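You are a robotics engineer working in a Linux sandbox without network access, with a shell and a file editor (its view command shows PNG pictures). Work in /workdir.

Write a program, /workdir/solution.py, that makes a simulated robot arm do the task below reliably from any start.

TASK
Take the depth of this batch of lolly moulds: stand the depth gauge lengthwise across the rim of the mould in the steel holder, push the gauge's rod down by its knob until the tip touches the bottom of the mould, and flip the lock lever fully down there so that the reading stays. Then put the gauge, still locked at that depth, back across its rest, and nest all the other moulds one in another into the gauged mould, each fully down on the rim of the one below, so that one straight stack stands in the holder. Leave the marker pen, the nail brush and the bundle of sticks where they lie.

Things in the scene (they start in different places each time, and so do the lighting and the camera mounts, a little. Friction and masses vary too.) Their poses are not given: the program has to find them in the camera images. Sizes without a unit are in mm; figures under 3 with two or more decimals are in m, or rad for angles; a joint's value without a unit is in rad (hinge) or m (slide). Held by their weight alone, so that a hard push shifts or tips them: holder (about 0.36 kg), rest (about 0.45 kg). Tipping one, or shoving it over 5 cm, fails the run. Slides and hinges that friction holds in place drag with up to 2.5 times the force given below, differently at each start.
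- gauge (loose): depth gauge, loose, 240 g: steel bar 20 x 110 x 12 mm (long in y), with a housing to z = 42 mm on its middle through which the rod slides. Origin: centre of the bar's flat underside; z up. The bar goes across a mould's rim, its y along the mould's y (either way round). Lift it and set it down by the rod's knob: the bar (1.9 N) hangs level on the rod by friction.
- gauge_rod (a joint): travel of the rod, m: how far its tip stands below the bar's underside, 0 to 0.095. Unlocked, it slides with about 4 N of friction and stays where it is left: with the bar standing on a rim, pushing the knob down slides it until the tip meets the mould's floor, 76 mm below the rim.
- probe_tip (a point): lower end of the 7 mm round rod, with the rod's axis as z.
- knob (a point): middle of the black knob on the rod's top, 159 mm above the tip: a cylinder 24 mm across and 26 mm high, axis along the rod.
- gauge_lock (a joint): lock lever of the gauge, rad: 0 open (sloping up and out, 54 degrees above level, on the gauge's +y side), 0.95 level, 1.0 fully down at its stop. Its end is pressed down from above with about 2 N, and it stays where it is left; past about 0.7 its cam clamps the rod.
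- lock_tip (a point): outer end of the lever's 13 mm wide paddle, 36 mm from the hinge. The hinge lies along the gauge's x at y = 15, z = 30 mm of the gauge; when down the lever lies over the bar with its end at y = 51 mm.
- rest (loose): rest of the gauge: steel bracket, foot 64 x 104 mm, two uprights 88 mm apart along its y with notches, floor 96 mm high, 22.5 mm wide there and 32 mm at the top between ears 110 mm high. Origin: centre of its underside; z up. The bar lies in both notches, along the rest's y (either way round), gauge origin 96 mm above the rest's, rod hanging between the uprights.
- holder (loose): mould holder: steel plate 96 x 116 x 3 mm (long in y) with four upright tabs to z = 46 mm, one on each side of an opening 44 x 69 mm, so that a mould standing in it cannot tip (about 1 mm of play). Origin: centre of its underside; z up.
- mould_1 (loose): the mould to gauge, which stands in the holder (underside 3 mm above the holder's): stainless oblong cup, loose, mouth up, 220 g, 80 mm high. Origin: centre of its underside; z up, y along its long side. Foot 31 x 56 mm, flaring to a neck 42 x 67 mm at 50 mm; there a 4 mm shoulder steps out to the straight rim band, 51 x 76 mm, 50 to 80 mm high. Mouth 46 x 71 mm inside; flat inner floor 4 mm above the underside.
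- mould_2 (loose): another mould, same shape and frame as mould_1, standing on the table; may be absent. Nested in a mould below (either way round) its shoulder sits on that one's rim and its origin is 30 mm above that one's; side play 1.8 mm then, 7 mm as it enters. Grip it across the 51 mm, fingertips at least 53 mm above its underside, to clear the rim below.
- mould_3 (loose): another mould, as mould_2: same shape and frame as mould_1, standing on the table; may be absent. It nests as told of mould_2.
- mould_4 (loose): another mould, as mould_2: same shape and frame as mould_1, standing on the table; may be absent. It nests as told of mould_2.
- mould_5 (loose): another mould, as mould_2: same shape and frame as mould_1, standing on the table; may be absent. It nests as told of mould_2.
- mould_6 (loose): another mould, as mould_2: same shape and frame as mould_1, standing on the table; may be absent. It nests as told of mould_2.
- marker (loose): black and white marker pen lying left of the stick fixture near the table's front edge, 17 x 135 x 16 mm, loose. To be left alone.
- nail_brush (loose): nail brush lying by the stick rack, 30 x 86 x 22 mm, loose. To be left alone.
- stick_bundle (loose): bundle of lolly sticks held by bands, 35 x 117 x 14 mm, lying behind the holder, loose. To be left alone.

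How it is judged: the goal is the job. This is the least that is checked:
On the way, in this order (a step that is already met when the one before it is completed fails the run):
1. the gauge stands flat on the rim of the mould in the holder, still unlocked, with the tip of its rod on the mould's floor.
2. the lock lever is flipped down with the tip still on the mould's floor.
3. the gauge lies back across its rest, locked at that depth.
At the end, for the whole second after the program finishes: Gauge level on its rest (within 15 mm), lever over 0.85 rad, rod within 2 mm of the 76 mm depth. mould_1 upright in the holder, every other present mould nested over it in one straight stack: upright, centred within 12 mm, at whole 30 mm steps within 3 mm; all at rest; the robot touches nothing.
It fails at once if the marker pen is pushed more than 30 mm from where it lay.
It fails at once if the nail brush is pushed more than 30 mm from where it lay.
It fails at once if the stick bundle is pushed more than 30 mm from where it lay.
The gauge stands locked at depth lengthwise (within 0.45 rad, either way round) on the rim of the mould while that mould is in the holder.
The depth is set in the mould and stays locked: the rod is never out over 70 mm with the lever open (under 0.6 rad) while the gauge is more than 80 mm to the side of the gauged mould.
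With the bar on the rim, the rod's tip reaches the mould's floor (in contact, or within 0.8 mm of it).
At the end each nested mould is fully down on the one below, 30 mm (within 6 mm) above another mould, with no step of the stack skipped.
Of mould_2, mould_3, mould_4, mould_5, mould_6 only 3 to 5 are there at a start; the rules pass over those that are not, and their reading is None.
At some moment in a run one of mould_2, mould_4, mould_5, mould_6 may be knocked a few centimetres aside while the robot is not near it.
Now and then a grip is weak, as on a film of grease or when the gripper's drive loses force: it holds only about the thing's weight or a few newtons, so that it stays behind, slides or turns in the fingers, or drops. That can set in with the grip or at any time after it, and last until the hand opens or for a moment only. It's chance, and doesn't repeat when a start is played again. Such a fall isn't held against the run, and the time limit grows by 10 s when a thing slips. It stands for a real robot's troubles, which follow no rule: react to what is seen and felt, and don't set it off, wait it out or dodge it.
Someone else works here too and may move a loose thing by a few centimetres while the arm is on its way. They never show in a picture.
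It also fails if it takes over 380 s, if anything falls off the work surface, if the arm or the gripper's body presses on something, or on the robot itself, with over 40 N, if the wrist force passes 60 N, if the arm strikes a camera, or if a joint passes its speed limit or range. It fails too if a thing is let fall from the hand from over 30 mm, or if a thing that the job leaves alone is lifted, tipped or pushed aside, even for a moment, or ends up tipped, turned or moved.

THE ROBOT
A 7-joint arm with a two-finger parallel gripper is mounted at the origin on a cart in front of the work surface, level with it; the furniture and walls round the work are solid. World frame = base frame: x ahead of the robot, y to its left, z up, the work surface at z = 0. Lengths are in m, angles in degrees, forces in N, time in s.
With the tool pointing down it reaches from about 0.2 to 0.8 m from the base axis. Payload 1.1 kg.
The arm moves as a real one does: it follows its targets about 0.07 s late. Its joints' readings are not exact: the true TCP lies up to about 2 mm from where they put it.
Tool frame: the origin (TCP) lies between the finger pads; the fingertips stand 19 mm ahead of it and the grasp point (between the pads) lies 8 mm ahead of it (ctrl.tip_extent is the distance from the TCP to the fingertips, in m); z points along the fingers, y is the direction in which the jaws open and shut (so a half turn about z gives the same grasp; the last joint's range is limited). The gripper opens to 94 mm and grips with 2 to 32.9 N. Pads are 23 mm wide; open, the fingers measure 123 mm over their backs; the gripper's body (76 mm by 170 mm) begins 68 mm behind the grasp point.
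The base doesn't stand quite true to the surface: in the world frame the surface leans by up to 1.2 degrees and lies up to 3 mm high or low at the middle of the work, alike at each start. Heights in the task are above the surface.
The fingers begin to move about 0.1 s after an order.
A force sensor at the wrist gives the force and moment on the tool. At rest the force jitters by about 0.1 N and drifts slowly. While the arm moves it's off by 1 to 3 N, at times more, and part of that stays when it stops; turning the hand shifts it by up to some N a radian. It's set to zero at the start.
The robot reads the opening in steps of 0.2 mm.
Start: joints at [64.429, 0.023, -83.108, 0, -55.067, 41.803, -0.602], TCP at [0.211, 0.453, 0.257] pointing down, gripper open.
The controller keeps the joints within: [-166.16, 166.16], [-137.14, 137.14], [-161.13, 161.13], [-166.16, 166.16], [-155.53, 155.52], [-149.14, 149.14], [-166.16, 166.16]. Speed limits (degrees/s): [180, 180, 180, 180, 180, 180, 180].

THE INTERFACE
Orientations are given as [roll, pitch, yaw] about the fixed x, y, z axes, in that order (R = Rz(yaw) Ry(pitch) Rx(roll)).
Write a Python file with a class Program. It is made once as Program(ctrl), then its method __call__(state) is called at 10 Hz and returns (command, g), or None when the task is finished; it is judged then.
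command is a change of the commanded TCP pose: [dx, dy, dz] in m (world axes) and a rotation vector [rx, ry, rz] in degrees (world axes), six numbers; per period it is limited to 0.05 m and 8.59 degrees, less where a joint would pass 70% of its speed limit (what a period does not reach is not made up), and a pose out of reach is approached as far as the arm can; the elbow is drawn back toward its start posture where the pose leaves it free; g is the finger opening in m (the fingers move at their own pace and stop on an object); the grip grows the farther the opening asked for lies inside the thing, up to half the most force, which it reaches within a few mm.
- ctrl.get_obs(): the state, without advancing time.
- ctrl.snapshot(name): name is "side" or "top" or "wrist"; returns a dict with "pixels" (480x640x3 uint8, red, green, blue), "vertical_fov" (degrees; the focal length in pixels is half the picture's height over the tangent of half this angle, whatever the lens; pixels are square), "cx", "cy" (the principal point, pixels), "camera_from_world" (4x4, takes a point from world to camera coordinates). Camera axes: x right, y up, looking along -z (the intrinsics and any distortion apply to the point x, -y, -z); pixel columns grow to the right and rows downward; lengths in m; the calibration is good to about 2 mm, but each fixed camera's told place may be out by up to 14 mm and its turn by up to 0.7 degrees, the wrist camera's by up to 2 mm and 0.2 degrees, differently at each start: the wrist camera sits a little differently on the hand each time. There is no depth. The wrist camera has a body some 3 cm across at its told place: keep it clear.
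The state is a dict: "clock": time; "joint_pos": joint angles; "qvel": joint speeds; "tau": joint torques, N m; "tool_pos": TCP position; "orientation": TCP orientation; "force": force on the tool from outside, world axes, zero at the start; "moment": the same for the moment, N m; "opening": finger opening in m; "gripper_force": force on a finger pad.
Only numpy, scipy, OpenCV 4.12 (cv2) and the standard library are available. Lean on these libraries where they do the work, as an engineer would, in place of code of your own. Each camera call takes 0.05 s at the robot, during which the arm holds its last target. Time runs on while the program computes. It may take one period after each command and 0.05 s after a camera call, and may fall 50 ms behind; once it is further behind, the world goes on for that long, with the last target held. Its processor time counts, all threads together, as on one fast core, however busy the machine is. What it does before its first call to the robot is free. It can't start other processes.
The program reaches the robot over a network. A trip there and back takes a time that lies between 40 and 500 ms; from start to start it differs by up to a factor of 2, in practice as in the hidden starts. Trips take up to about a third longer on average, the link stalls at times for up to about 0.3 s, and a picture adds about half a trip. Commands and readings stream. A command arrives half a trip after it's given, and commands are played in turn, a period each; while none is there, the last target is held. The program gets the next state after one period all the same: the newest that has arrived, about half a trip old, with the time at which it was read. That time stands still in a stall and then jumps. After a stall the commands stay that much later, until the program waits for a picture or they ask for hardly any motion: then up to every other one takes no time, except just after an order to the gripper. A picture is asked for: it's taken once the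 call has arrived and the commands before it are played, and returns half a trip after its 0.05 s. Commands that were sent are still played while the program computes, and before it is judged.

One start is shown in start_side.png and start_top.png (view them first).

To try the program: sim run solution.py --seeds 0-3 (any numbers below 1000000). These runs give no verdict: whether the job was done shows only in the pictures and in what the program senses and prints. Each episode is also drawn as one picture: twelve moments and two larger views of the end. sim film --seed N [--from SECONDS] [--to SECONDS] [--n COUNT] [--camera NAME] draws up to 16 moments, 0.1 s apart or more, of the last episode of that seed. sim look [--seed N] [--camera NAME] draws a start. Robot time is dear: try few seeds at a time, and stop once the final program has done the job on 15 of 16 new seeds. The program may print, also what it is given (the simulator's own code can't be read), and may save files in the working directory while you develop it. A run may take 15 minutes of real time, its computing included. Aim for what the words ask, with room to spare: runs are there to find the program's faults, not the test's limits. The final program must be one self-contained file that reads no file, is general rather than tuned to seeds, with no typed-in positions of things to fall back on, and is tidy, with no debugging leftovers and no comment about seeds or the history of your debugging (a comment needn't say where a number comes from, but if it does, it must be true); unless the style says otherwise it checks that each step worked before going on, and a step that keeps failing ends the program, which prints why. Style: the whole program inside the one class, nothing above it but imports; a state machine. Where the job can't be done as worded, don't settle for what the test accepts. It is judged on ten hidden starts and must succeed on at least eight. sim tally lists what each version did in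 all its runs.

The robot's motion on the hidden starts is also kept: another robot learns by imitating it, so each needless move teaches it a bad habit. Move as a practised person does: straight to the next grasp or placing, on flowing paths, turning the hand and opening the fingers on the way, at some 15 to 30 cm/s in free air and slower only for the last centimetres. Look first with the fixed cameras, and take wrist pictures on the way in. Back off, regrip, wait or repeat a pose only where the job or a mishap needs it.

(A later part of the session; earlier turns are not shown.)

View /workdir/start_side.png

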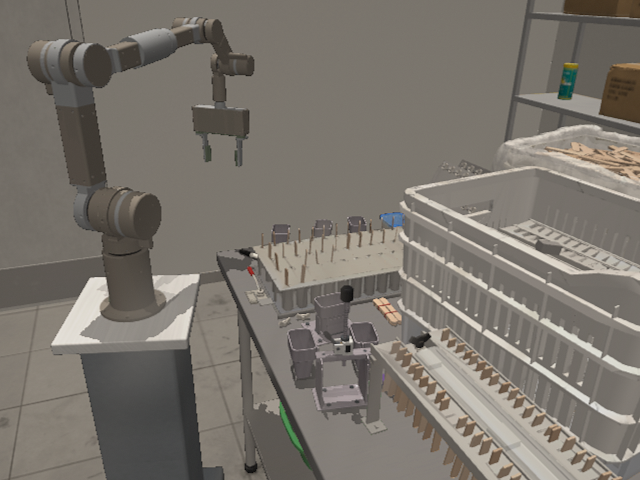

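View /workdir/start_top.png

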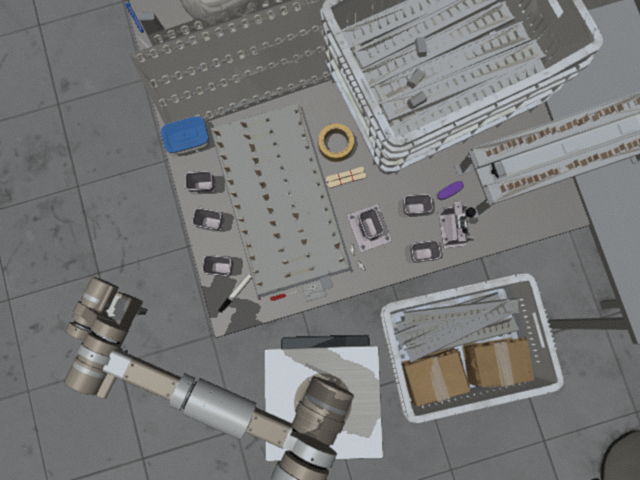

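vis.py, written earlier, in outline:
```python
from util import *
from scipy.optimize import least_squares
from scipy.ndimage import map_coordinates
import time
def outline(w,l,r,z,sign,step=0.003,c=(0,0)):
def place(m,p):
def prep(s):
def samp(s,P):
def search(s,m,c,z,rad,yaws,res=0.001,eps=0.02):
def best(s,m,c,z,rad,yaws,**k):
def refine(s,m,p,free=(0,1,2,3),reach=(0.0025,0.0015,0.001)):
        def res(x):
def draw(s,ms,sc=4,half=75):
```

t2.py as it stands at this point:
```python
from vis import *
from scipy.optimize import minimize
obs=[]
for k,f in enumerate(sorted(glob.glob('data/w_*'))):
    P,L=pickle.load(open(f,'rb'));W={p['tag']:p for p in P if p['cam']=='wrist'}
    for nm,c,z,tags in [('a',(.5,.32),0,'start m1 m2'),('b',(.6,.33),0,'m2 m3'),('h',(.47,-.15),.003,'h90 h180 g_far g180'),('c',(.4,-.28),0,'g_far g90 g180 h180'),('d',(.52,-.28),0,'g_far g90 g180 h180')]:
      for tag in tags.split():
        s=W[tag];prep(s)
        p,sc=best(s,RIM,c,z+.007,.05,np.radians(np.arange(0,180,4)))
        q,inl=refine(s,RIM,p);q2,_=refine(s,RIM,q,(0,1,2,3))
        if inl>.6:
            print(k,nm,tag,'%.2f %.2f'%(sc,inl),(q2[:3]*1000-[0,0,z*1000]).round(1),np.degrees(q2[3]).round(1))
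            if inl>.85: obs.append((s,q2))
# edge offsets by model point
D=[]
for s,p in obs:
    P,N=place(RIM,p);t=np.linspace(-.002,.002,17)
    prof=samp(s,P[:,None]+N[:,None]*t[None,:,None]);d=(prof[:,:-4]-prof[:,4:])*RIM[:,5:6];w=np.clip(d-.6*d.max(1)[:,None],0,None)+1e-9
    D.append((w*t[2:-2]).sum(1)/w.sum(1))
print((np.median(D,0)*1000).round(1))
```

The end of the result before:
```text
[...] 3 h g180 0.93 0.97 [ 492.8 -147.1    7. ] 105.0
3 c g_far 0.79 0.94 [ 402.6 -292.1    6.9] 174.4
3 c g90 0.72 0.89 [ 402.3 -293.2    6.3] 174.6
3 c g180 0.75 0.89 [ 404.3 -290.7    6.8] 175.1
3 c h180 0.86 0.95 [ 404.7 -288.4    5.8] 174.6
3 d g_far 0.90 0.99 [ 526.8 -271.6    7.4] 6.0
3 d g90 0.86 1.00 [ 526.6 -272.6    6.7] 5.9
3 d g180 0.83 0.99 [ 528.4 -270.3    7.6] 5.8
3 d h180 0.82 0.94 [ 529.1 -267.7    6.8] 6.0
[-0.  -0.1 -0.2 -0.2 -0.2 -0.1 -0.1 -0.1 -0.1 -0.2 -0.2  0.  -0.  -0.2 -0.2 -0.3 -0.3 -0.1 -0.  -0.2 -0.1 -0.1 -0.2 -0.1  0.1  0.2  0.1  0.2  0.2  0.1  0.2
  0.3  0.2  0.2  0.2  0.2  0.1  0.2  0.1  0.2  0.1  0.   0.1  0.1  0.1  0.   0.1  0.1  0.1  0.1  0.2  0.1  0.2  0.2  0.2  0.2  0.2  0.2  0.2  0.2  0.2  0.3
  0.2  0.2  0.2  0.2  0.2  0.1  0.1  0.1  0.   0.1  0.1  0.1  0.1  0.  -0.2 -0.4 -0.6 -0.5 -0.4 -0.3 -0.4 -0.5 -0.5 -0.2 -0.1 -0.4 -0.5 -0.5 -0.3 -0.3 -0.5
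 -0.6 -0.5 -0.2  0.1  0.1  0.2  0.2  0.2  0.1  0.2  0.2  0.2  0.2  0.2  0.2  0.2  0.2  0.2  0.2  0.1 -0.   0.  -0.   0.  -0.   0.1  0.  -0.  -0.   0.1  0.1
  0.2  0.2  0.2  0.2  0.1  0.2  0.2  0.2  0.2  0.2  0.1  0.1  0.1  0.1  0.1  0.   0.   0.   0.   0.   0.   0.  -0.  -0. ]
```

```bash
cd /workdir; cat > t3.py <<'E'
from vis import *
ims=[]
def rect(s,c,z,h=.075,res=.00025):
    o=ortho(s,z,c[0]-h,c[0]+h,c[1]-h,c[1]+h,res)[:600,:600]
    o=(np.clip((np.log(o.astype('f4')+5)-np.log(20))/np.log(11),0,1)*255).astype('u1').copy()
    for i in range(0,600,40):
        cv2.line(o,(i+20,0),(i+20,6),(255,0,0));cv2.line(o,(0,i+20),(6,i+20),(255,0,0))
    return o
for k,f in enumerate(sorted(glob.glob('data/w_*'))):
    if k in (1,2): continue
    P,L=pickle.load(open(f,'rb'));W={p['tag']:p for p in P if p['cam']=='wrist'}
    ims+=[rect(W['g90'],(.45,-.385),.115),rect(W['g180'],(.45,-.385),.115),rect(W['g90'],(.45,-.385),.011)]
    ims+=[rect(W['g180'],(.45,-.385),.011),rect(W['h180'],(.45,-.385),.011),rect(W['g_far'],(.485,-.155),.010)]
sheet(ims,3,'pics/a.png')
E
python3 t3.py
```

View /workdir/pics/a.png

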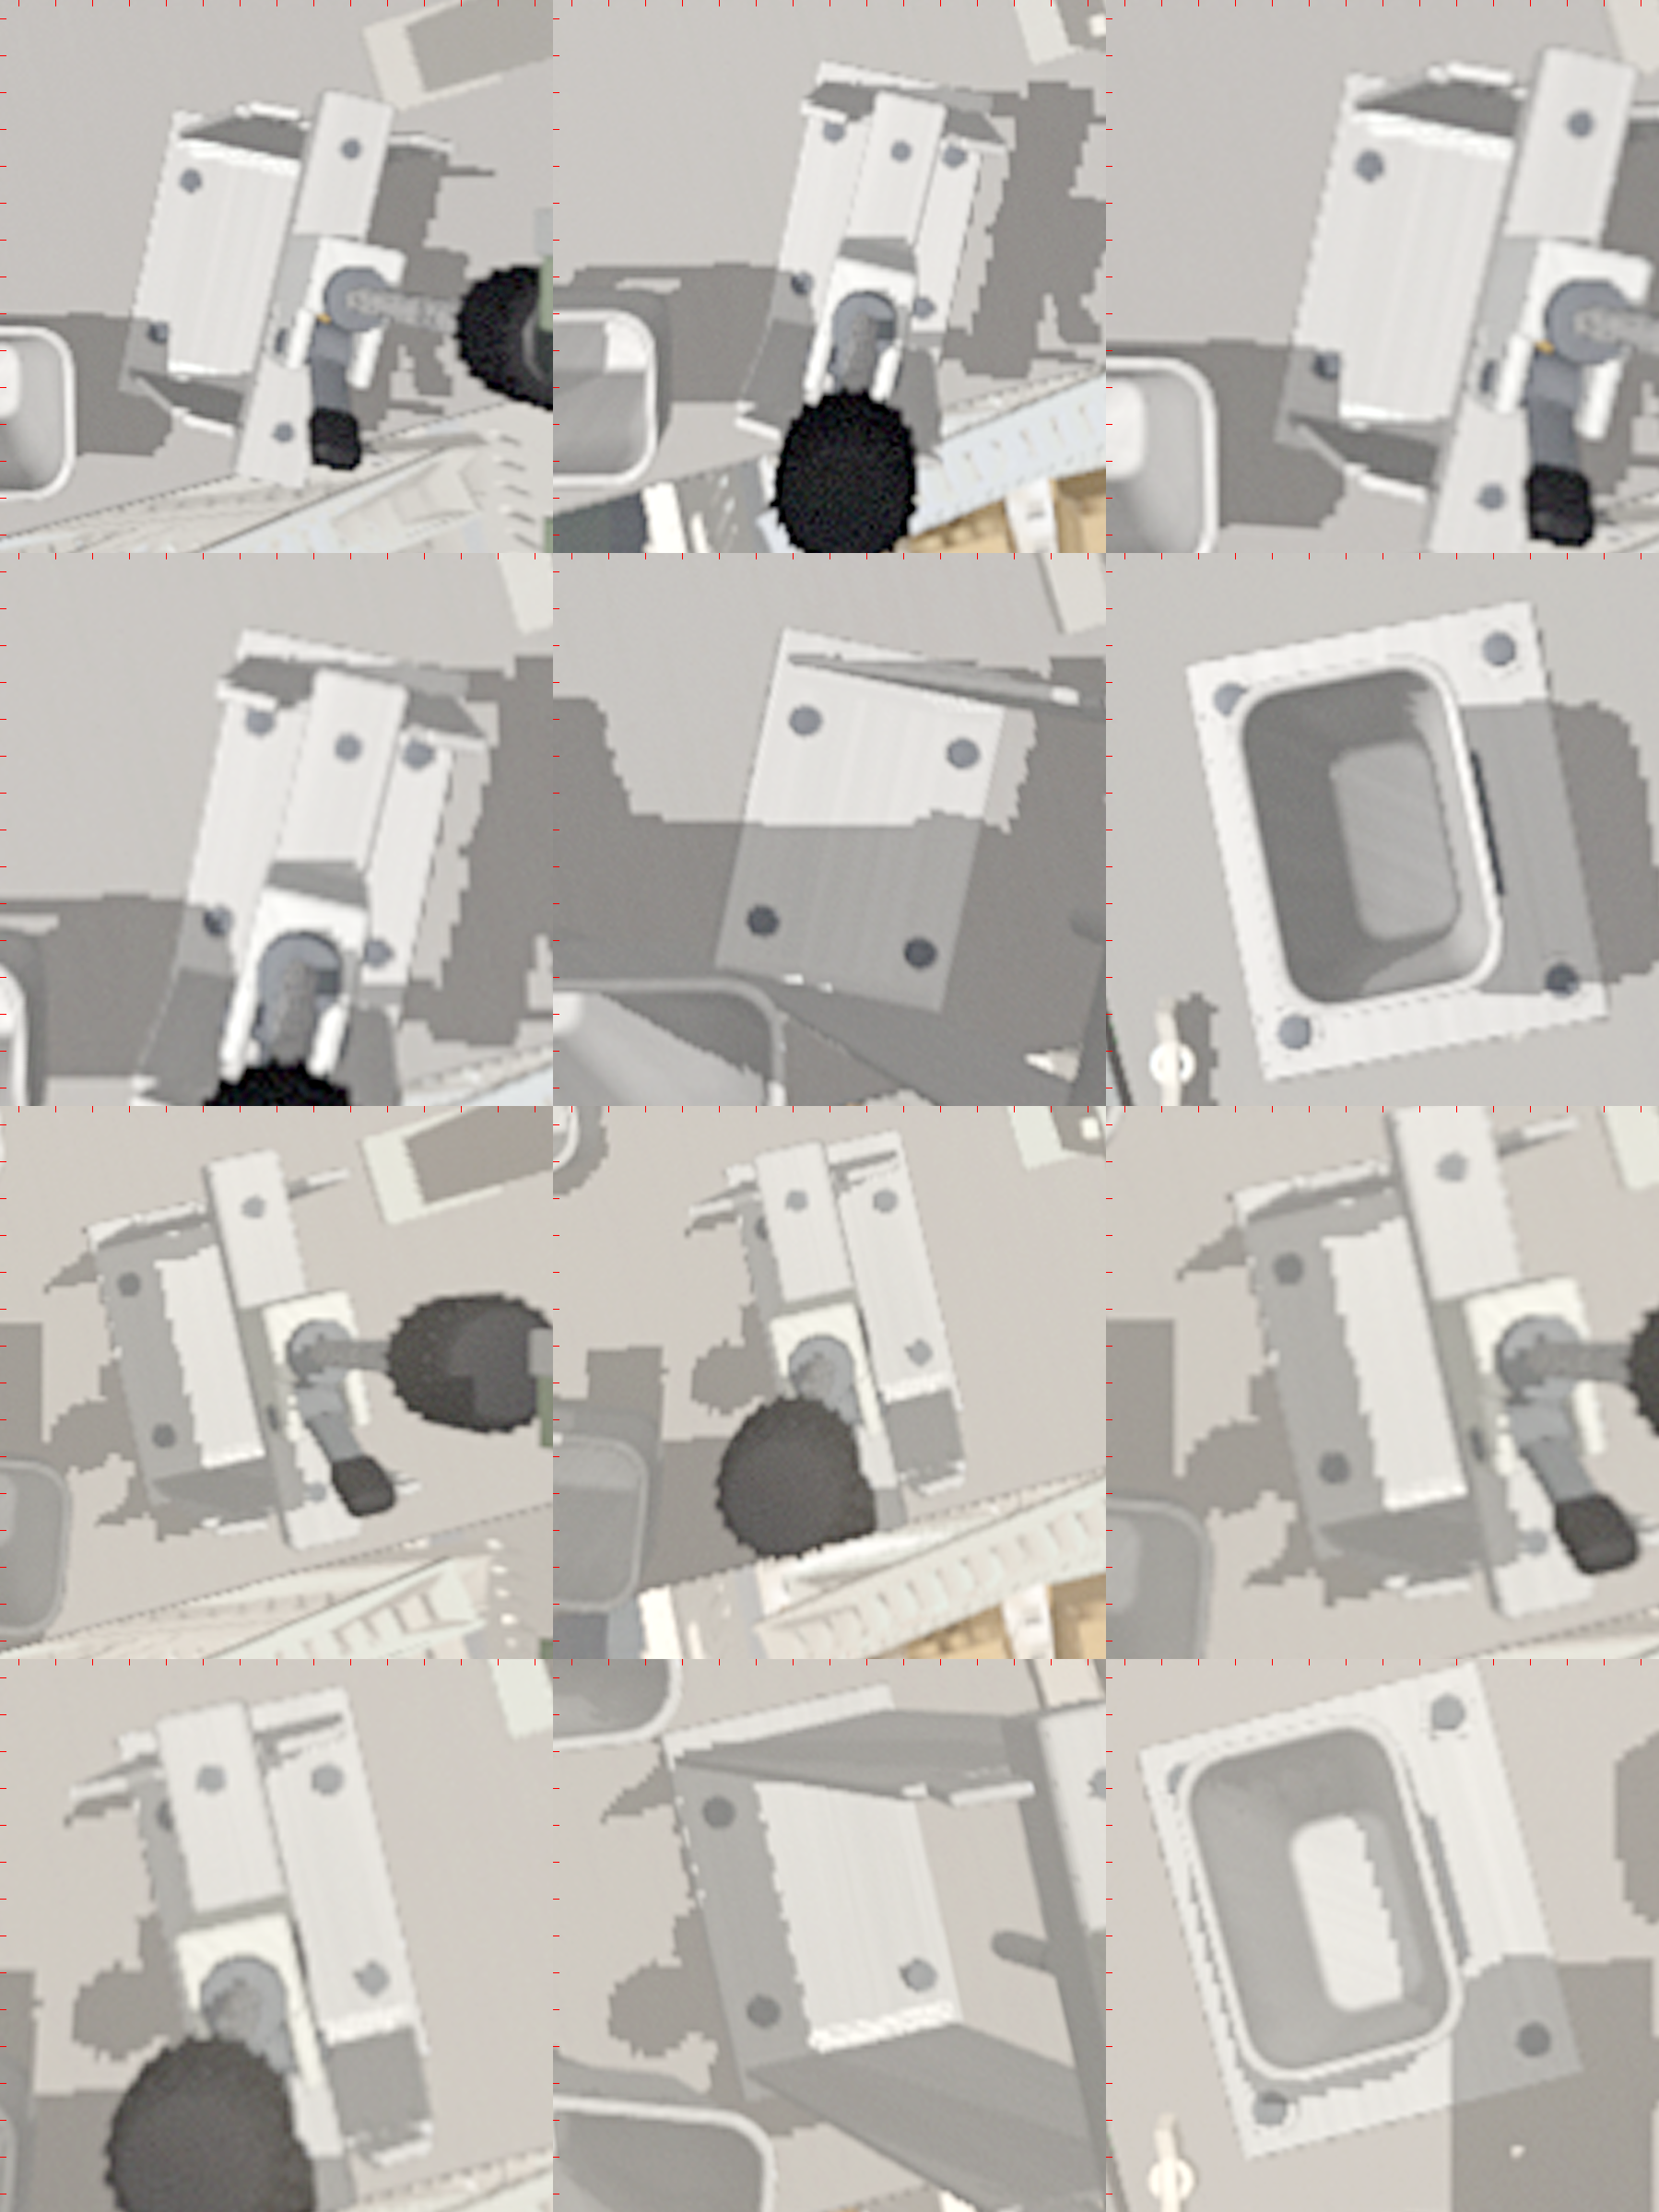

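```bash
cd /workdir; sed -i 's/^RIM=.*/RIM=np.vstack([outline(.051,.076,.012,.08,1),outline(.046,.071,.010,.08,-1)])/' vis.py; cat > t4.py <<'E'
from vis import *
def meas(s,m,p,r=.001):
    P,N=place(m,p);t=np.linspace(-r-.0005,r+.0005,13)
    prof=samp(s,P[:,None]+N[:,None]*t[None,:,None]);d=(prof[:,:-4]-prof[:,4:])*np.sign(m[:,5:6]);t=t[2:-2]
    k=d.argmax(1);pk=d.max(1);w=np.clip(d-.6*pk[:,None],0,None)+1e-9;off=(w*t).sum(1)/w.sum(1)
    ok=(k>0)&(k<len(t)-1)&(pk>0.02)
    uv=proj(s,P+N*off[:,None]);tan=proj(s,P+N*off[:,None]+np.cross(N,[0,0,1])*1e-4)-uv
    nn=tan[:,::-1]*[1,-1];nn/=np.linalg.norm(nn,axis=1,keepdims=True)
    return uv,nn*ok[:,None]
obs=[];ids={}
for k,f in enumerate(sorted(glob.glob('data/w_*'))):
    P,L=pickle.load(open(f,'rb'));W={p['tag']:p for p in P if p['cam']=='wrist'}
    for nm,c,z,tags in [('a',(.5,.32),0,'start m1 m2'),('b',(.6,.33),0,'m2 m3'),('h',(.47,-.15),.003,'h90 h180 g_far g180'),('c',(.4,-.28),0,'g_far g90 g180 h180'),('d',(.52,-.28),0,'g_far g90 g180 h180')]:
      for tag in tags.split():
        s=W[tag];prep(s)
        p,sc=best(s,RIM,c,z+.007,.05,np.radians(np.arange(-40,140,4)))
        q,inl=refine(s,RIM,p);q2,_=refine(s,RIM,q,(0,1,2,3))
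        if inl>.7:
            ids.setdefault((k,nm),q2);obs.append((k,(k,nm),s,*meas(s,RIM,q2)))
keys=list(ids)
for mode in (0,1,2):
  def res(x):
    g=x[:5];cams=x[5:29].reshape(4,6);po=x[29:].reshape(-1,4)
    m=RIM.copy();m[:,0]+=np.sign(m[:,0])*g[0]*1e-3;m[:,1]+=np.sign(m[:,1])*g[1]*1e-3
    out=[cams[:,:3].ravel()*1.0,cams[:,3:].ravel()*10,g[2:]*([1e3,1e3,1e3] if mode==0 else [.01,1e3,1e3] if mode==1 else [.01,.01,.01])]
    for k,key,s,uv,nn in obs:
        D=np.eye(4);D[:3,:3]=Rot.from_rotvec(cams[k,3:],degrees=True).as_matrix();D[:3,3]=cams[k,:3]*1e-3
        s2=dict(s,camera_from_world=D@s['camera_from_world'],vertical_fov=s['vertical_fov']+g[2],cx=s['cx']+g[3],cy=s['cy']+g[4])
        out.append(((proj(s2,place(m,po[keys.index(key)]*[1e-3,1e-3,1e-3,1e-2])[0])-uv)*nn).sum(1))
    return np.concatenate(out)
  x0=np.r_[np.zeros(29),(np.array([ids[k] for k in keys])*[1e3,1e3,1e3,1e2]).ravel()]
  o=least_squares(res,x0,loss='soft_l1',f_scale=.5,max_nfev=25)
  print(o.cost,o.x[:5]);print(o.x[5:29].reshape(4,6).round(2))
  for k,p in zip(keys,o.x[29:].reshape(-1,4)):print(k,p[:3].round(1),end=';')
  print()
E
python3 t4.py
```

```text
295.1702629308307 [ 0.3613  0.2861  0.     -0.     -0.    ]
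[[-0.95 -1.25 -1.29 -0.01 -0.1  -0.07]
 [-0.97 -0.14 -1.01 -0.13 -0.02  0.13]
 [-1.56  0.91  0.41 -0.2  -0.04  0.01]
 [-2.64 -0.34 -0.89 -0.08 -0.04  0.11]]
(0, 'a') [503.2 316.3   5.8];(0, 'b') [624.6 320.5   7. ];(0, 'h') [ 481.9 -156.8    6.9];(0, 'c') [ 408.1 -292.9    3. ];(1, 'a') [510.8 296.2   6.6];(1, 'b') [623.1 316.7   7.8];(1, 'h') [ 498.2 -160.8    8.2];(1, 'c') [ 406.3 -289.4    4.1];(1, 'd') [ 533.4 -279.7    5.1];(2, 'a') [508.7 317.4   5.8];(2, 'b') [629.4 335.3   7. ];(2, 'h') [ 481.2 -156.     7.3];(2, 'd') [ 515.2 -264.9    4. ];(3, 'a') [508.  285.5   6.5];(3, 'b') [624.2 338.1   7.6];(3, 'h') [ 494.2 -147.2    7.3];(3, 'c') [ 404.4 -291.9    3.6];(3, 'd') [ 529.9 -271.4    4.5];
293.7206354776848 [ 0.3612  0.2879  0.1271 -0.     -0.    ]
[[-0.86 -1.45 -0.07 -0.01 -0.08 -0.07]
 [-0.88 -0.28 -0.02 -0.13 -0.    0.12]
 [-1.44  1.03  0.25 -0.18 -0.02  0.01]
 [-2.53 -0.48  0.02 -0.07 -0.02  0.11]]
(0, 'a') [503.2 316.3   5.1];(0, 'b') [624.6 320.4   6.2];(0, 'h') [ 481.9 -156.8    6.3];(0, 'c') [ 408.1 -292.9    2.5];(1, 'a') [510.8 296.1   6.2];(1, 'b') [623.1 316.7   7.3];(1, 'h') [ 498.2 -160.7    7.9];(1, 'c') [ 406.3 -289.4    3.9];(1, 'd') [ 533.5 -279.6    4.8];(2, 'a') [508.7 317.4   6.5];(2, 'b') [629.3 335.3   7.7];(2, 'h') [ 481.2 -156.     8.2];(2, 'd') [ 515.2 -264.9    4.8];(3, 'a') [507.9 285.5   6.2];(3, 'b') [624.2 338.1   7.1];(3, 'h') [ 494.2 -147.2    7.1];(3, 'c') [ 404.4 -291.9    3.4];(3, 'd') [ 529.9 -271.4    4.2];
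284.5334987071327 [ 0.3709  0.3092  0.021  -1.5933 -0.1076]
[[-0.1  -1.66 -0.12 -0.03 -0.21 -0.09]
 [ 0.01 -0.67 -0.13 -0.12 -0.1   0.11]
 [-0.44  0.58  0.19 -0.17 -0.1   0.02]
 [-1.63 -0.7  -0.06 -0.09 -0.12  0.09]]
(0, 'a') [502.9 316.3   4.6];(0, 'b') [624.4 320.4   5.6];(0, 'h') [ 481.9 -156.7    5.8];(0, 'c') [ 408.2 -292.9    1.7];(1, 'a') [510.5 296.3   5.7];(1, 'b') [622.8 316.8   6.7];(1, 'h') [ 498.1 -160.6    7.4];(1, 'c') [ 406.3 -289.4    3.1];(1, 'd') [ 533.6 -279.6    3.9];(2, 'a') [508.4 317.6   6. ];(2, 'b') [629.  335.4   7. ];(2, 'h') [ 481.3 -155.8    7.4];(2, 'd') [ 515.4 -264.8    3.9];(3, 'a') [507.7 285.6   5.7];(3, 'b') [623.9 338.2   6.5];(3, 'h') [ 494.2 -147.1    6.5];(3, 'c') [ 404.4 -291.9    2.6];(3, 'd') [ 530.  -271.3    3.4];
```

```bash
cd /workdir; cat >> vis.py <<'E'
RIM=np.vstack([outline(.0517,.0766,.012,.08,1),outline(.0467,.0716,.010,.08,-1)])
def disc(c,r,z,sign=-1,n=12):
    t=np.arange(n)*2*np.pi/n
    return np.c_[c[0]+r*np.cos(t),c[1]+r*np.sin(t),t*0+z,np.cos(t),np.sin(t),t*0+sign]
def tops():
    o=[pickle.load(open(f,'rb')) for f in sorted(glob.glob('data/s_*'))]
    o+=[dict(zip(('top','side'),pickle.load(open(f,'rb'))[0][:2])) for f in sorted(glob.glob('data/w_*'))[:0]]
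    return o
def peaks(t,g,c,yaws,n,sep):
    m=t.max(0);a=t.argmax(0);out=[]
    for _ in range(n):
        i,j=np.unravel_index(m.argmax(),m.shape);out.append((c[0]+g[i],c[1]+g[j],yaws[a[i,j]],m[i,j]))
        m[np.hypot(g[:,None]-g[i],g[None]-g[j])<sep]=-1
    return np.array(out)
E
cat > t5.py <<'E'
from vis import *
M=np.vstack([outline(.0535,.0785,.013,.08,.6),outline(.044,.069,.009,.08,-1)])
H=np.vstack([outline(.096,.116,0,.003,1,.004)]+[disc((a*.037,b*.046),.0045,.003,-2,8) for a in(1,-1) for b in(1,-1)])
for d in tops():
    s=d['top'];prep(s);t0=time.time();yaws=np.radians(np.arange(0,180,7.5));c=(.5,0)
    t,g=search(s,M,c,.005,.5,yaws,res=.002,eps=.05)
    t[:,np.abs(g)>.25]=0
    pk=peaks(t,g,c,yaws,10,.045)
    print('%.2f'%(time.time()-t0),end=' ')
    for p in pk:
        h=best(s,H,p[:2],.007,.006,p[2]+np.radians([-8,-4,0,4,8]),res=.002,eps=.05)[1]
        print('(%.2f %.2f %3d %.2f|%.2f)'%(p[0],p[1],np.degrees(p[2]),p[3],h),end='')
    print()
E
python3 t5.py
```

```text
0.54 (0.27 -0.46   7 0.41|0.20)(0.63 0.32   7 0.41|0.09)(0.48 -0.17  82 0.37|0.83)(0.53 -0.30 172 0.36|0.12)(0.51 0.31   7 0.34|0.12)(0.44 -0.40  67 0.34|0.11)(0.67 -0.21 127 0.34|0.14)(0.39 0.26 165 0.34|0.05)(0.31 0.17  52 0.32|0.21)(0.66 -0.49  14 0.31|0.18)
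0.55 (0.50 -0.15  97 0.63|0.79)(0.64 0.33   7 0.56|0.15)(0.42 -0.29   0 0.55|0.14)(0.52 0.32   7 0.53|0.10)(0.40 0.29 172 0.45|0.05)(0.28 -0.45   7 0.36|0.16)(0.73 -0.35  22 0.35|0.26)(0.74 -0.50  14 0.35|0.25)(0.69 -0.49  14 0.34|0.13)(0.42 -0.43  82 0.33|0.14)
0.54 (0.50 -0.16  82 0.53|0.79)(0.63 0.32  14 0.48|0.14)(0.41 -0.29 165 0.44|0.12)(0.52 0.30   7 0.44|0.06)(0.41 0.29   0 0.39|0.11)(0.54 -0.28 172 0.38|0.04)(0.28 -0.45   7 0.35|0.17)(0.48 -0.42  75 0.35|0.21)(0.25 -0.41  14 0.32|0.14)(0.68 -0.50  14 0.32|0.14)
0.54 (0.61 0.36   0 0.52|0.17)(0.50 0.30   7 0.47|0.13)(0.52 -0.25   0 0.47|0.05)(0.38 0.29  14 0.46|0.07)(0.39 -0.27 172 0.41|0.09)(0.66 -0.47  14 0.39|0.16)(0.26 -0.42   7 0.38|0.22)(0.49 -0.11  14 0.36|0.26)(0.45 -0.34 105 0.36|0.26)(0.72 -0.49  22 0.35|0.23)
0.51 (0.39 -0.28  14 0.53|0.08)(0.38 0.29 172 0.51|0.06)(0.61 0.34   7 0.45|0.07)(0.50 0.31   0 0.41|0.10)(0.52 -0.29   0 0.37|0.06)(0.64 -0.47  14 0.34|0.12)(0.50 -0.13  14 0.32|0.22)(0.27 -0.48   7 0.32|0.19)(0.73 -0.19 112 0.32|0.38)(0.65 -0.20 135 0.31|0.12)
0.52 (0.63 0.33   7 0.45|0.11)(0.40 -0.29 165 0.41|0.06)(0.53 -0.28   7 0.39|0.09)(0.75 -0.40  22 0.38|0.12)(0.51 -0.14   7 0.38|0.26)(0.26 -0.45   7 0.37|0.21)(0.71 -0.31  22 0.37|0.11)(0.65 -0.48  14 0.35|0.13)(0.41 -0.38   7 0.35|0.24)(0.72 -0.35  22 0.34|0.15)
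0.52 (0.62 0.33   7 0.54|0.06)(0.51 0.29   7 0.43|0.07)(0.53 -0.30 172 0.42|0.08)(0.42 -0.30 165 0.41|0.05)(0.47 -0.38 105 0.41|0.31)(0.47 -0.44 105 0.39|0.17)(0.40 0.26   7 0.37|0.14)(0.71 -0.31  22 0.35|0.11)(0.44 -0.17  22 0.35|0.17)(0.42 -0.10 105 0.34|0.17)
0.51 (0.39 0.29   0 0.43|0.10)(0.63 0.31 172 0.43|0.05)(0.51 0.29 172 0.38|0.10)(0.46 -0.40  82 0.37|0.24)(0.42 -0.28 172 0.35|0.09)(0.26 -0.41  14 0.35|0.17)(0.73 -0.20 112 0.34|0.23)(0.73 -0.30  22 0.34|0.18)(0.47 -0.15  90 0.33|0.85)(0.29 -0.50   7 0.32|0.27)
```

```bash
cd /workdir; cat > cap.py <<'E'
import numpy as np, pickle, time, os
class Program:
    def __init__(s, ctrl):
        s.c=ctrl
    def __call__(s, st):
        d={n:s.c.snapshot(n) for n in ("top","side","wrist")}
        d['st']=st
        pickle.dump(d,open('/workdir/data/s_x%d.pk'%(os.getpid()),'wb'))
        return None
E
sim run cap.py --seeds 8-23 >/dev/null; cat > t5.py <<'E'
from vis import *
M=np.vstack([outline(.0535,.0785,.013,.08,.6),outline(.044,.069,.009,.08,-1)])
RING=outline(.049,.074,.011,.08,1,.003)
ang=np.arctan2(RING[:,1]/74,RING[:,0]/49);sec=np.round(ang/(np.pi/4)).astype(int)%8
def second(s,p):
    g=np.array([-.002,0,.002]);bestv=None
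    Q=np.array(np.meshgrid(g,g,[0],np.radians([-3,0,3]))).reshape(4,-1).T+[p[0],p[1],.005,p[2]]
    for q in Q:
        P,N=place(RING,q)
        v=samp(s,P[:,None]+N[:,None]*np.array([0,-.005,.005,.014,.02])[None,:,None])
        a=np.tanh((v[:,0]-v[:,1])/.15);b=np.tanh((v[:,0]-v[:,2])/.15)
        A=np.sort(np.bincount(sec,a)/np.bincount(sec))
        sc=A[:4].mean()+.5*b.mean()
        if bestv is None or sc>bestv[0]:
            bestv=(sc,A[:4].mean(),b.mean(),np.median(v[:,3:])-np.percentile(v[:,1],40),np.median(np.abs(np.diff(v[:,3:],axis=0))))
    return bestv
ims=[]
for d in tops():
    s=d['top'];prep(s);t0=time.time();yaws=np.radians(np.arange(0,180,7.5));c=(.5,0)
    t,g=search(s,M,c,.005,.5,yaws,res=.002,eps=.1)
    t[:,np.abs(g)>.25]=0
    pk=peaks(t,g,c,yaws,60,.015)
    r=sorted([(second(s,p),p) for p in pk],key=lambda a:-a[0][0])
    out=[]
    for v,p in r:
        if all(np.hypot(*(p[:2]-o[:2]))>.045 for o in out):
            out.append(p);print('(%.2f %.2f %.2f|%.2f %.2f %.2f)'%(p[0],p[1],v[0],v[2],v[3],v[4]),end='')
            if len(out)==8:break
    print()
    ims.append(ortho(s,0.08,0.25,0.72,-0.5,0.42,.002))
sheet(ims,4,'pics/a.png')
E
python3 t5.py
```

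View /workdir/pics/a.png

```text
(0.63 0.32 0.55|0.41 0.53 0.02)(0.44 -0.40 0.51|0.03 0.47 0.04)(0.48 -0.17 0.48|-0.10 0.68 0.01)(0.28 -0.47 0.45|0.25 0.04 0.05)(0.38 0.26 0.45|-0.13 0.58 0.01)(0.35 -0.45 0.40|-0.11 0.14 0.02)(0.66 -0.49 0.37|0.29 -0.05 0.04)(0.51 0.30 0.35|0.24 0.44 0.02)
(0.50 -0.15 1.10|0.47 0.43 0.02)(0.64 0.33 0.84|0.51 0.54 0.01)(0.52 0.32 0.79|0.44 0.46 0.01)(0.42 -0.29 0.72|0.60 0.37 0.01)(0.40 0.29 0.71|0.14 0.52 0.01)(0.42 -0.43 0.49|0.09 0.39 0.06)(0.35 -0.43 0.42|0.08 0.16 0.02)(0.73 -0.35 0.38|0.53 -0.07 0.02)
(0.50 -0.16 0.72|0.42 0.44 0.02)(0.63 0.32 0.64|0.50 0.34 0.01)(0.41 -0.29 0.63|0.55 0.25 0.01)(0.48 -0.42 0.47|0.25 0.26 0.01)(0.52 0.30 0.40|0.43 0.36 0.01)(0.41 0.29 0.38|0.34 0.40 0.01)(0.35 -0.43 0.36|-0.07 0.10 0.01)(0.63 0.25 0.35|0.02 0.19 0.03)
(0.38 0.29 0.62|0.43 0.37 0.01)(0.61 0.36 0.61|0.58 0.33 0.01)(0.50 0.30 0.55|0.49 0.31 0.01)(0.26 -0.42 0.50|0.07 0.01 0.04)(0.49 -0.11 0.49|0.15 0.36 0.02)(0.52 -0.25 0.47|0.52 0.43 0.01)(0.41 -0.34 0.42|0.27 0.39 0.03)(0.67 -0.49 0.42|0.44 0.07 0.02)
(0.39 -0.28 0.78|0.47 0.66 0.01)(0.38 0.29 0.64|0.48 0.58 0.02)(0.61 0.34 0.56|0.43 0.60 0.02)(0.74 -0.17 0.44|0.23 0.03 0.04)(0.50 0.31 0.40|0.46 0.61 0.01)(0.50 -0.26 0.39|-0.02 0.33 0.01)(0.64 -0.47 0.37|0.31 0.07 0.04)(0.33 -0.42 0.36|-0.08 0.06 0.01)
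(0.51 -0.14 0.53|0.22 0.49 0.02)(0.63 0.33 0.52|0.43 0.53 0.01)(0.73 -0.37 0.51|0.03 0.22 0.03)(0.26 -0.45 0.47|0.14 0.04 0.06)(0.71 -0.31 0.45|0.14 0.08 0.05)(0.65 -0.48 0.41|0.30 0.15 0.03)(0.72 -0.43 0.40|0.35 0.01 0.03)(0.41 -0.38 0.39|0.06 0.32 0.01)
(0.62 0.33 0.66|0.65 0.47 0.01)(0.47 -0.38 0.48|0.31 0.24 0.03)(0.51 0.29 0.46|0.28 0.37 0.01)(0.74 -0.37 0.46|0.04 0.17 0.03)(0.44 -0.17 0.44|0.30 -0.02 0.01)(0.58 0.31 0.43|-0.08 0.26 0.01)(0.71 -0.31 0.40|0.09 0.10 0.04)(0.53 -0.30 0.39|0.41 0.26 0.01)
(0.63 0.31 0.55|0.42 0.57 0.01)(0.45 -0.38 0.51|-0.03 0.52 0.03)(0.39 0.29 0.48|0.39 0.54 0.01)(0.36 -0.46 0.43|-0.13 0.11 0.02)(0.29 -0.47 0.38|0.08 0.15 0.05)(0.45 -0.15 0.35|-0.06 0.08 0.02)(0.73 -0.20 0.35|0.36 -0.00 0.07)(0.26 -0.41 0.33|0.25 0.08 0.03)
(0.64 0.31 1.16|0.40 0.49 0.01)(0.59 0.29 0.90|-0.05 0.45 0.02)(0.52 0.31 0.86|0.34 0.46 0.02)(0.48 0.29 0.65|-0.04 0.35 0.01)(0.73 -0.35 0.54|0.43 -0.05 0.03)(0.72 -0.28 0.48|0.10 0.24 0.06)(0.71 0.38 0.45|0.06 0.14 0.02)(0.74 -0.42 0.43|0.34 0.12 0.03)
(0.40 -0.28 1.20|0.94 -0.04 0.02)(0.50 -0.27 1.18|0.75 0.31 0.01)(0.48 0.30 1.14|0.59 0.39 0.01)(0.37 0.26 0.93|0.66 0.40 0.01)(0.47 -0.14 0.89|0.20 0.29 0.02)(0.74 -0.17 0.53|0.23 0.12 0.06)(0.72 -0.37 0.50|0.02 0.29 0.03)(0.74 -0.44 0.47|0.56 -0.09 0.02)
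(0.74 -0.38 0.50|0.03 0.22 0.03)(0.62 0.31 0.49|0.43 0.44 0.01)(0.71 -0.32 0.49|0.17 0.12 0.05)(0.43 -0.40 0.41|-0.05 0.18 0.02)(0.66 -0.20 0.38|0.30 0.10 0.04)(0.53 -0.30 0.37|0.46 0.33 0.01)(0.41 -0.34 0.37|0.15 0.30 0.02)(0.51 0.28 0.37|0.58 0.50 0.01)
(0.51 -0.13 0.52|0.20 0.19 0.01)(0.73 -0.36 0.42|0.05 0.08 0.03)(0.62 0.32 0.39|0.47 0.24 0.01)(0.27 -0.45 0.39|0.23 0.02 0.05)(0.65 -0.47 0.38|0.33 0.01 0.04)(0.45 -0.08 0.37|0.06 0.02 0.03)(0.35 -0.46 0.36|-0.12 0.23 0.01)(0.50 0.30 0.36|0.42 0.29 0.01)
(0.62 0.32 0.51|0.65 0.44 0.01)(0.52 0.30 0.49|0.50 0.45 0.01)(0.52 -0.11 0.49|0.15 0.31 0.02)(0.74 -0.36 0.49|0.03 0.18 0.03)(0.44 -0.37 0.48|0.33 0.12 0.01)(0.71 -0.30 0.42|0.12 0.09 0.06)(0.66 -0.47 0.40|0.36 0.13 0.04)(0.49 -0.39 0.37|-0.06 0.45 0.02)
(0.43 -0.28 0.68|0.60 0.28 0.02)(0.64 0.32 0.67|0.49 0.30 0.01)(0.52 0.31 0.63|0.56 0.26 0.01)(0.51 -0.14 0.51|0.14 0.47 0.01)(0.55 -0.28 0.48|0.67 0.26 0.01)(0.49 -0.36 0.44|0.32 0.14 0.03)(0.36 -0.43 0.42|-0.12 0.14 0.01)(0.29 -0.45 0.41|0.21 0.04 0.04)
(0.38 0.30 0.84|0.64 0.35 0.01)(0.49 -0.14 0.67|0.29 0.41 0.02)(0.51 0.33 0.64|0.52 0.28 0.01)(0.45 -0.36 0.50|0.35 0.30 0.02)(0.27 -0.43 0.48|0.09 0.02 0.05)(0.74 -0.35 0.45|0.01 0.24 0.03)(0.62 0.33 0.44|0.52 0.28 0.01)(0.71 -0.29 0.42|0.04 0.11 0.05)
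(0.71 -0.34 0.49|0.45 -0.05 0.03)(0.71 -0.30 0.49|0.09 0.19 0.05)(0.73 -0.42 0.47|0.35 0.05 0.04)(0.50 -0.11 0.45|0.16 0.39 0.01)(0.66 -0.47 0.40|0.27 0.10 0.04)(0.53 -0.26 0.37|0.54 0.46 0.01)(0.50 0.32 0.37|0.47 0.40 0.01)(0.52 -0.43 0.33|0.09 0.18 0.01)
(0.61 0.31 0.62|0.58 0.41 0.01)(0.49 -0.15 0.56|0.33 0.24 0.01)(0.75 -0.18 0.55|0.21 0.11 0.05)(0.73 -0.38 0.55|0.08 0.20 0.03)(0.75 -0.46 0.50|0.56 -0.09 0.02)(0.71 -0.32 0.46|0.17 0.14 0.05)(0.44 -0.10 0.45|0.17 0.06 0.03)(0.65 -0.49 0.43|0.28 0.10 0.04)
(0.74 -0.16 0.52|0.26 0.11 0.04)(0.41 -0.15 0.45|0.43 -0.03 0.02)(0.44 -0.39 0.45|-0.21 0.40 0.02)(0.38 -0.28 0.44|0.38 0.53 0.01)(0.51 -0.27 0.39|0.61 0.44 0.01)(0.64 -0.47 0.37|0.30 -0.02 0.04)(0.67 -0.18 0.37|0.27 0.00 0.07)(0.26 -0.44 0.37|0.18 0.04 0.05)
(0.27 -0.43 0.59|0.09 0.05 0.05)(0.71 -0.33 0.53|0.46 -0.02 0.03)(0.62 0.34 0.52|0.45 0.32 0.01)(0.51 0.33 0.49|0.50 0.35 0.02)(0.69 -0.28 0.42|0.50 -0.11 0.03)(0.75 -0.42 0.41|0.48 -0.05 0.03)(0.66 -0.46 0.38|0.36 -0.04 0.04)(0.39 0.29 0.37|0.12 0.40 0.01)
(0.55 -0.27 0.52|0.51 0.39 0.01)(0.75 -0.35 0.48|0.06 0.15 0.03)(0.72 -0.29 0.43|0.17 0.08 0.06)(0.63 0.35 0.43|0.48 0.34 0.02)(0.28 -0.44 0.43|0.16 0.04 0.07)(0.45 -0.33 0.43|0.05 0.24 0.05)(0.53 -0.12 0.39|0.28 0.25 0.02)(0.69 -0.49 0.36|0.44 0.07 0.02)
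(0.48 -0.17 1.17|0.48 0.22 0.03)(0.53 -0.31 0.78|0.68 0.09 0.02)(0.49 0.28 0.77|0.71 0.16 0.02)(0.38 0.25 0.67|0.68 0.20 0.03)(0.62 0.31 0.57|0.67 0.15 0.02)(0.37 0.19 0.54|0.05 0.14 0.04)(0.72 -0.08 0.44|-0.35 0.41 0.02)(0.42 0.20 0.35|0.11 0.04 0.04)
(0.64 0.35 0.69|0.33 0.44 0.01)(0.53 0.32 0.59|0.50 0.46 0.01)(0.49 -0.09 0.59|0.14 0.22 0.04)(0.54 -0.27 0.51|0.21 0.49 0.01)(0.42 -0.30 0.44|-0.02 0.55 0.02)(0.36 -0.42 0.42|-0.10 0.12 0.02)(0.39 -0.34 0.42|0.08 0.15 0.03)(0.29 -0.45 0.39|0.10 0.11 0.06)
(0.48 -0.16 0.67|0.14 0.65 0.01)(0.63 0.33 0.57|0.54 0.53 0.01)(0.51 0.29 0.52|0.50 0.43 0.01)(0.35 -0.47 0.39|-0.15 0.09 0.01)(0.39 0.27 0.38|0.16 0.50 0.01)(0.27 -0.46 0.38|0.12 0.02 0.04)(0.75 -0.19 0.36|0.47 -0.00 0.06)(0.45 -0.43 0.34|0.11 0.45 0.02)
(0.40 0.26 1.29|0.75 0.25 0.02)(0.52 0.31 1.28|0.67 0.36 0.02)(0.63 0.30 1.21|0.65 0.35 0.02)(0.47 -0.16 1.09|0.53 0.32 0.03)(0.41 -0.29 1.04|0.81 0.14 0.03)(0.70 0.30 0.48|-0.07 0.31 0.03)(0.27 -0.45 0.40|0.00 0.08 0.03)(0.32 0.18 0.39|0.25 -0.09 0.03)
```

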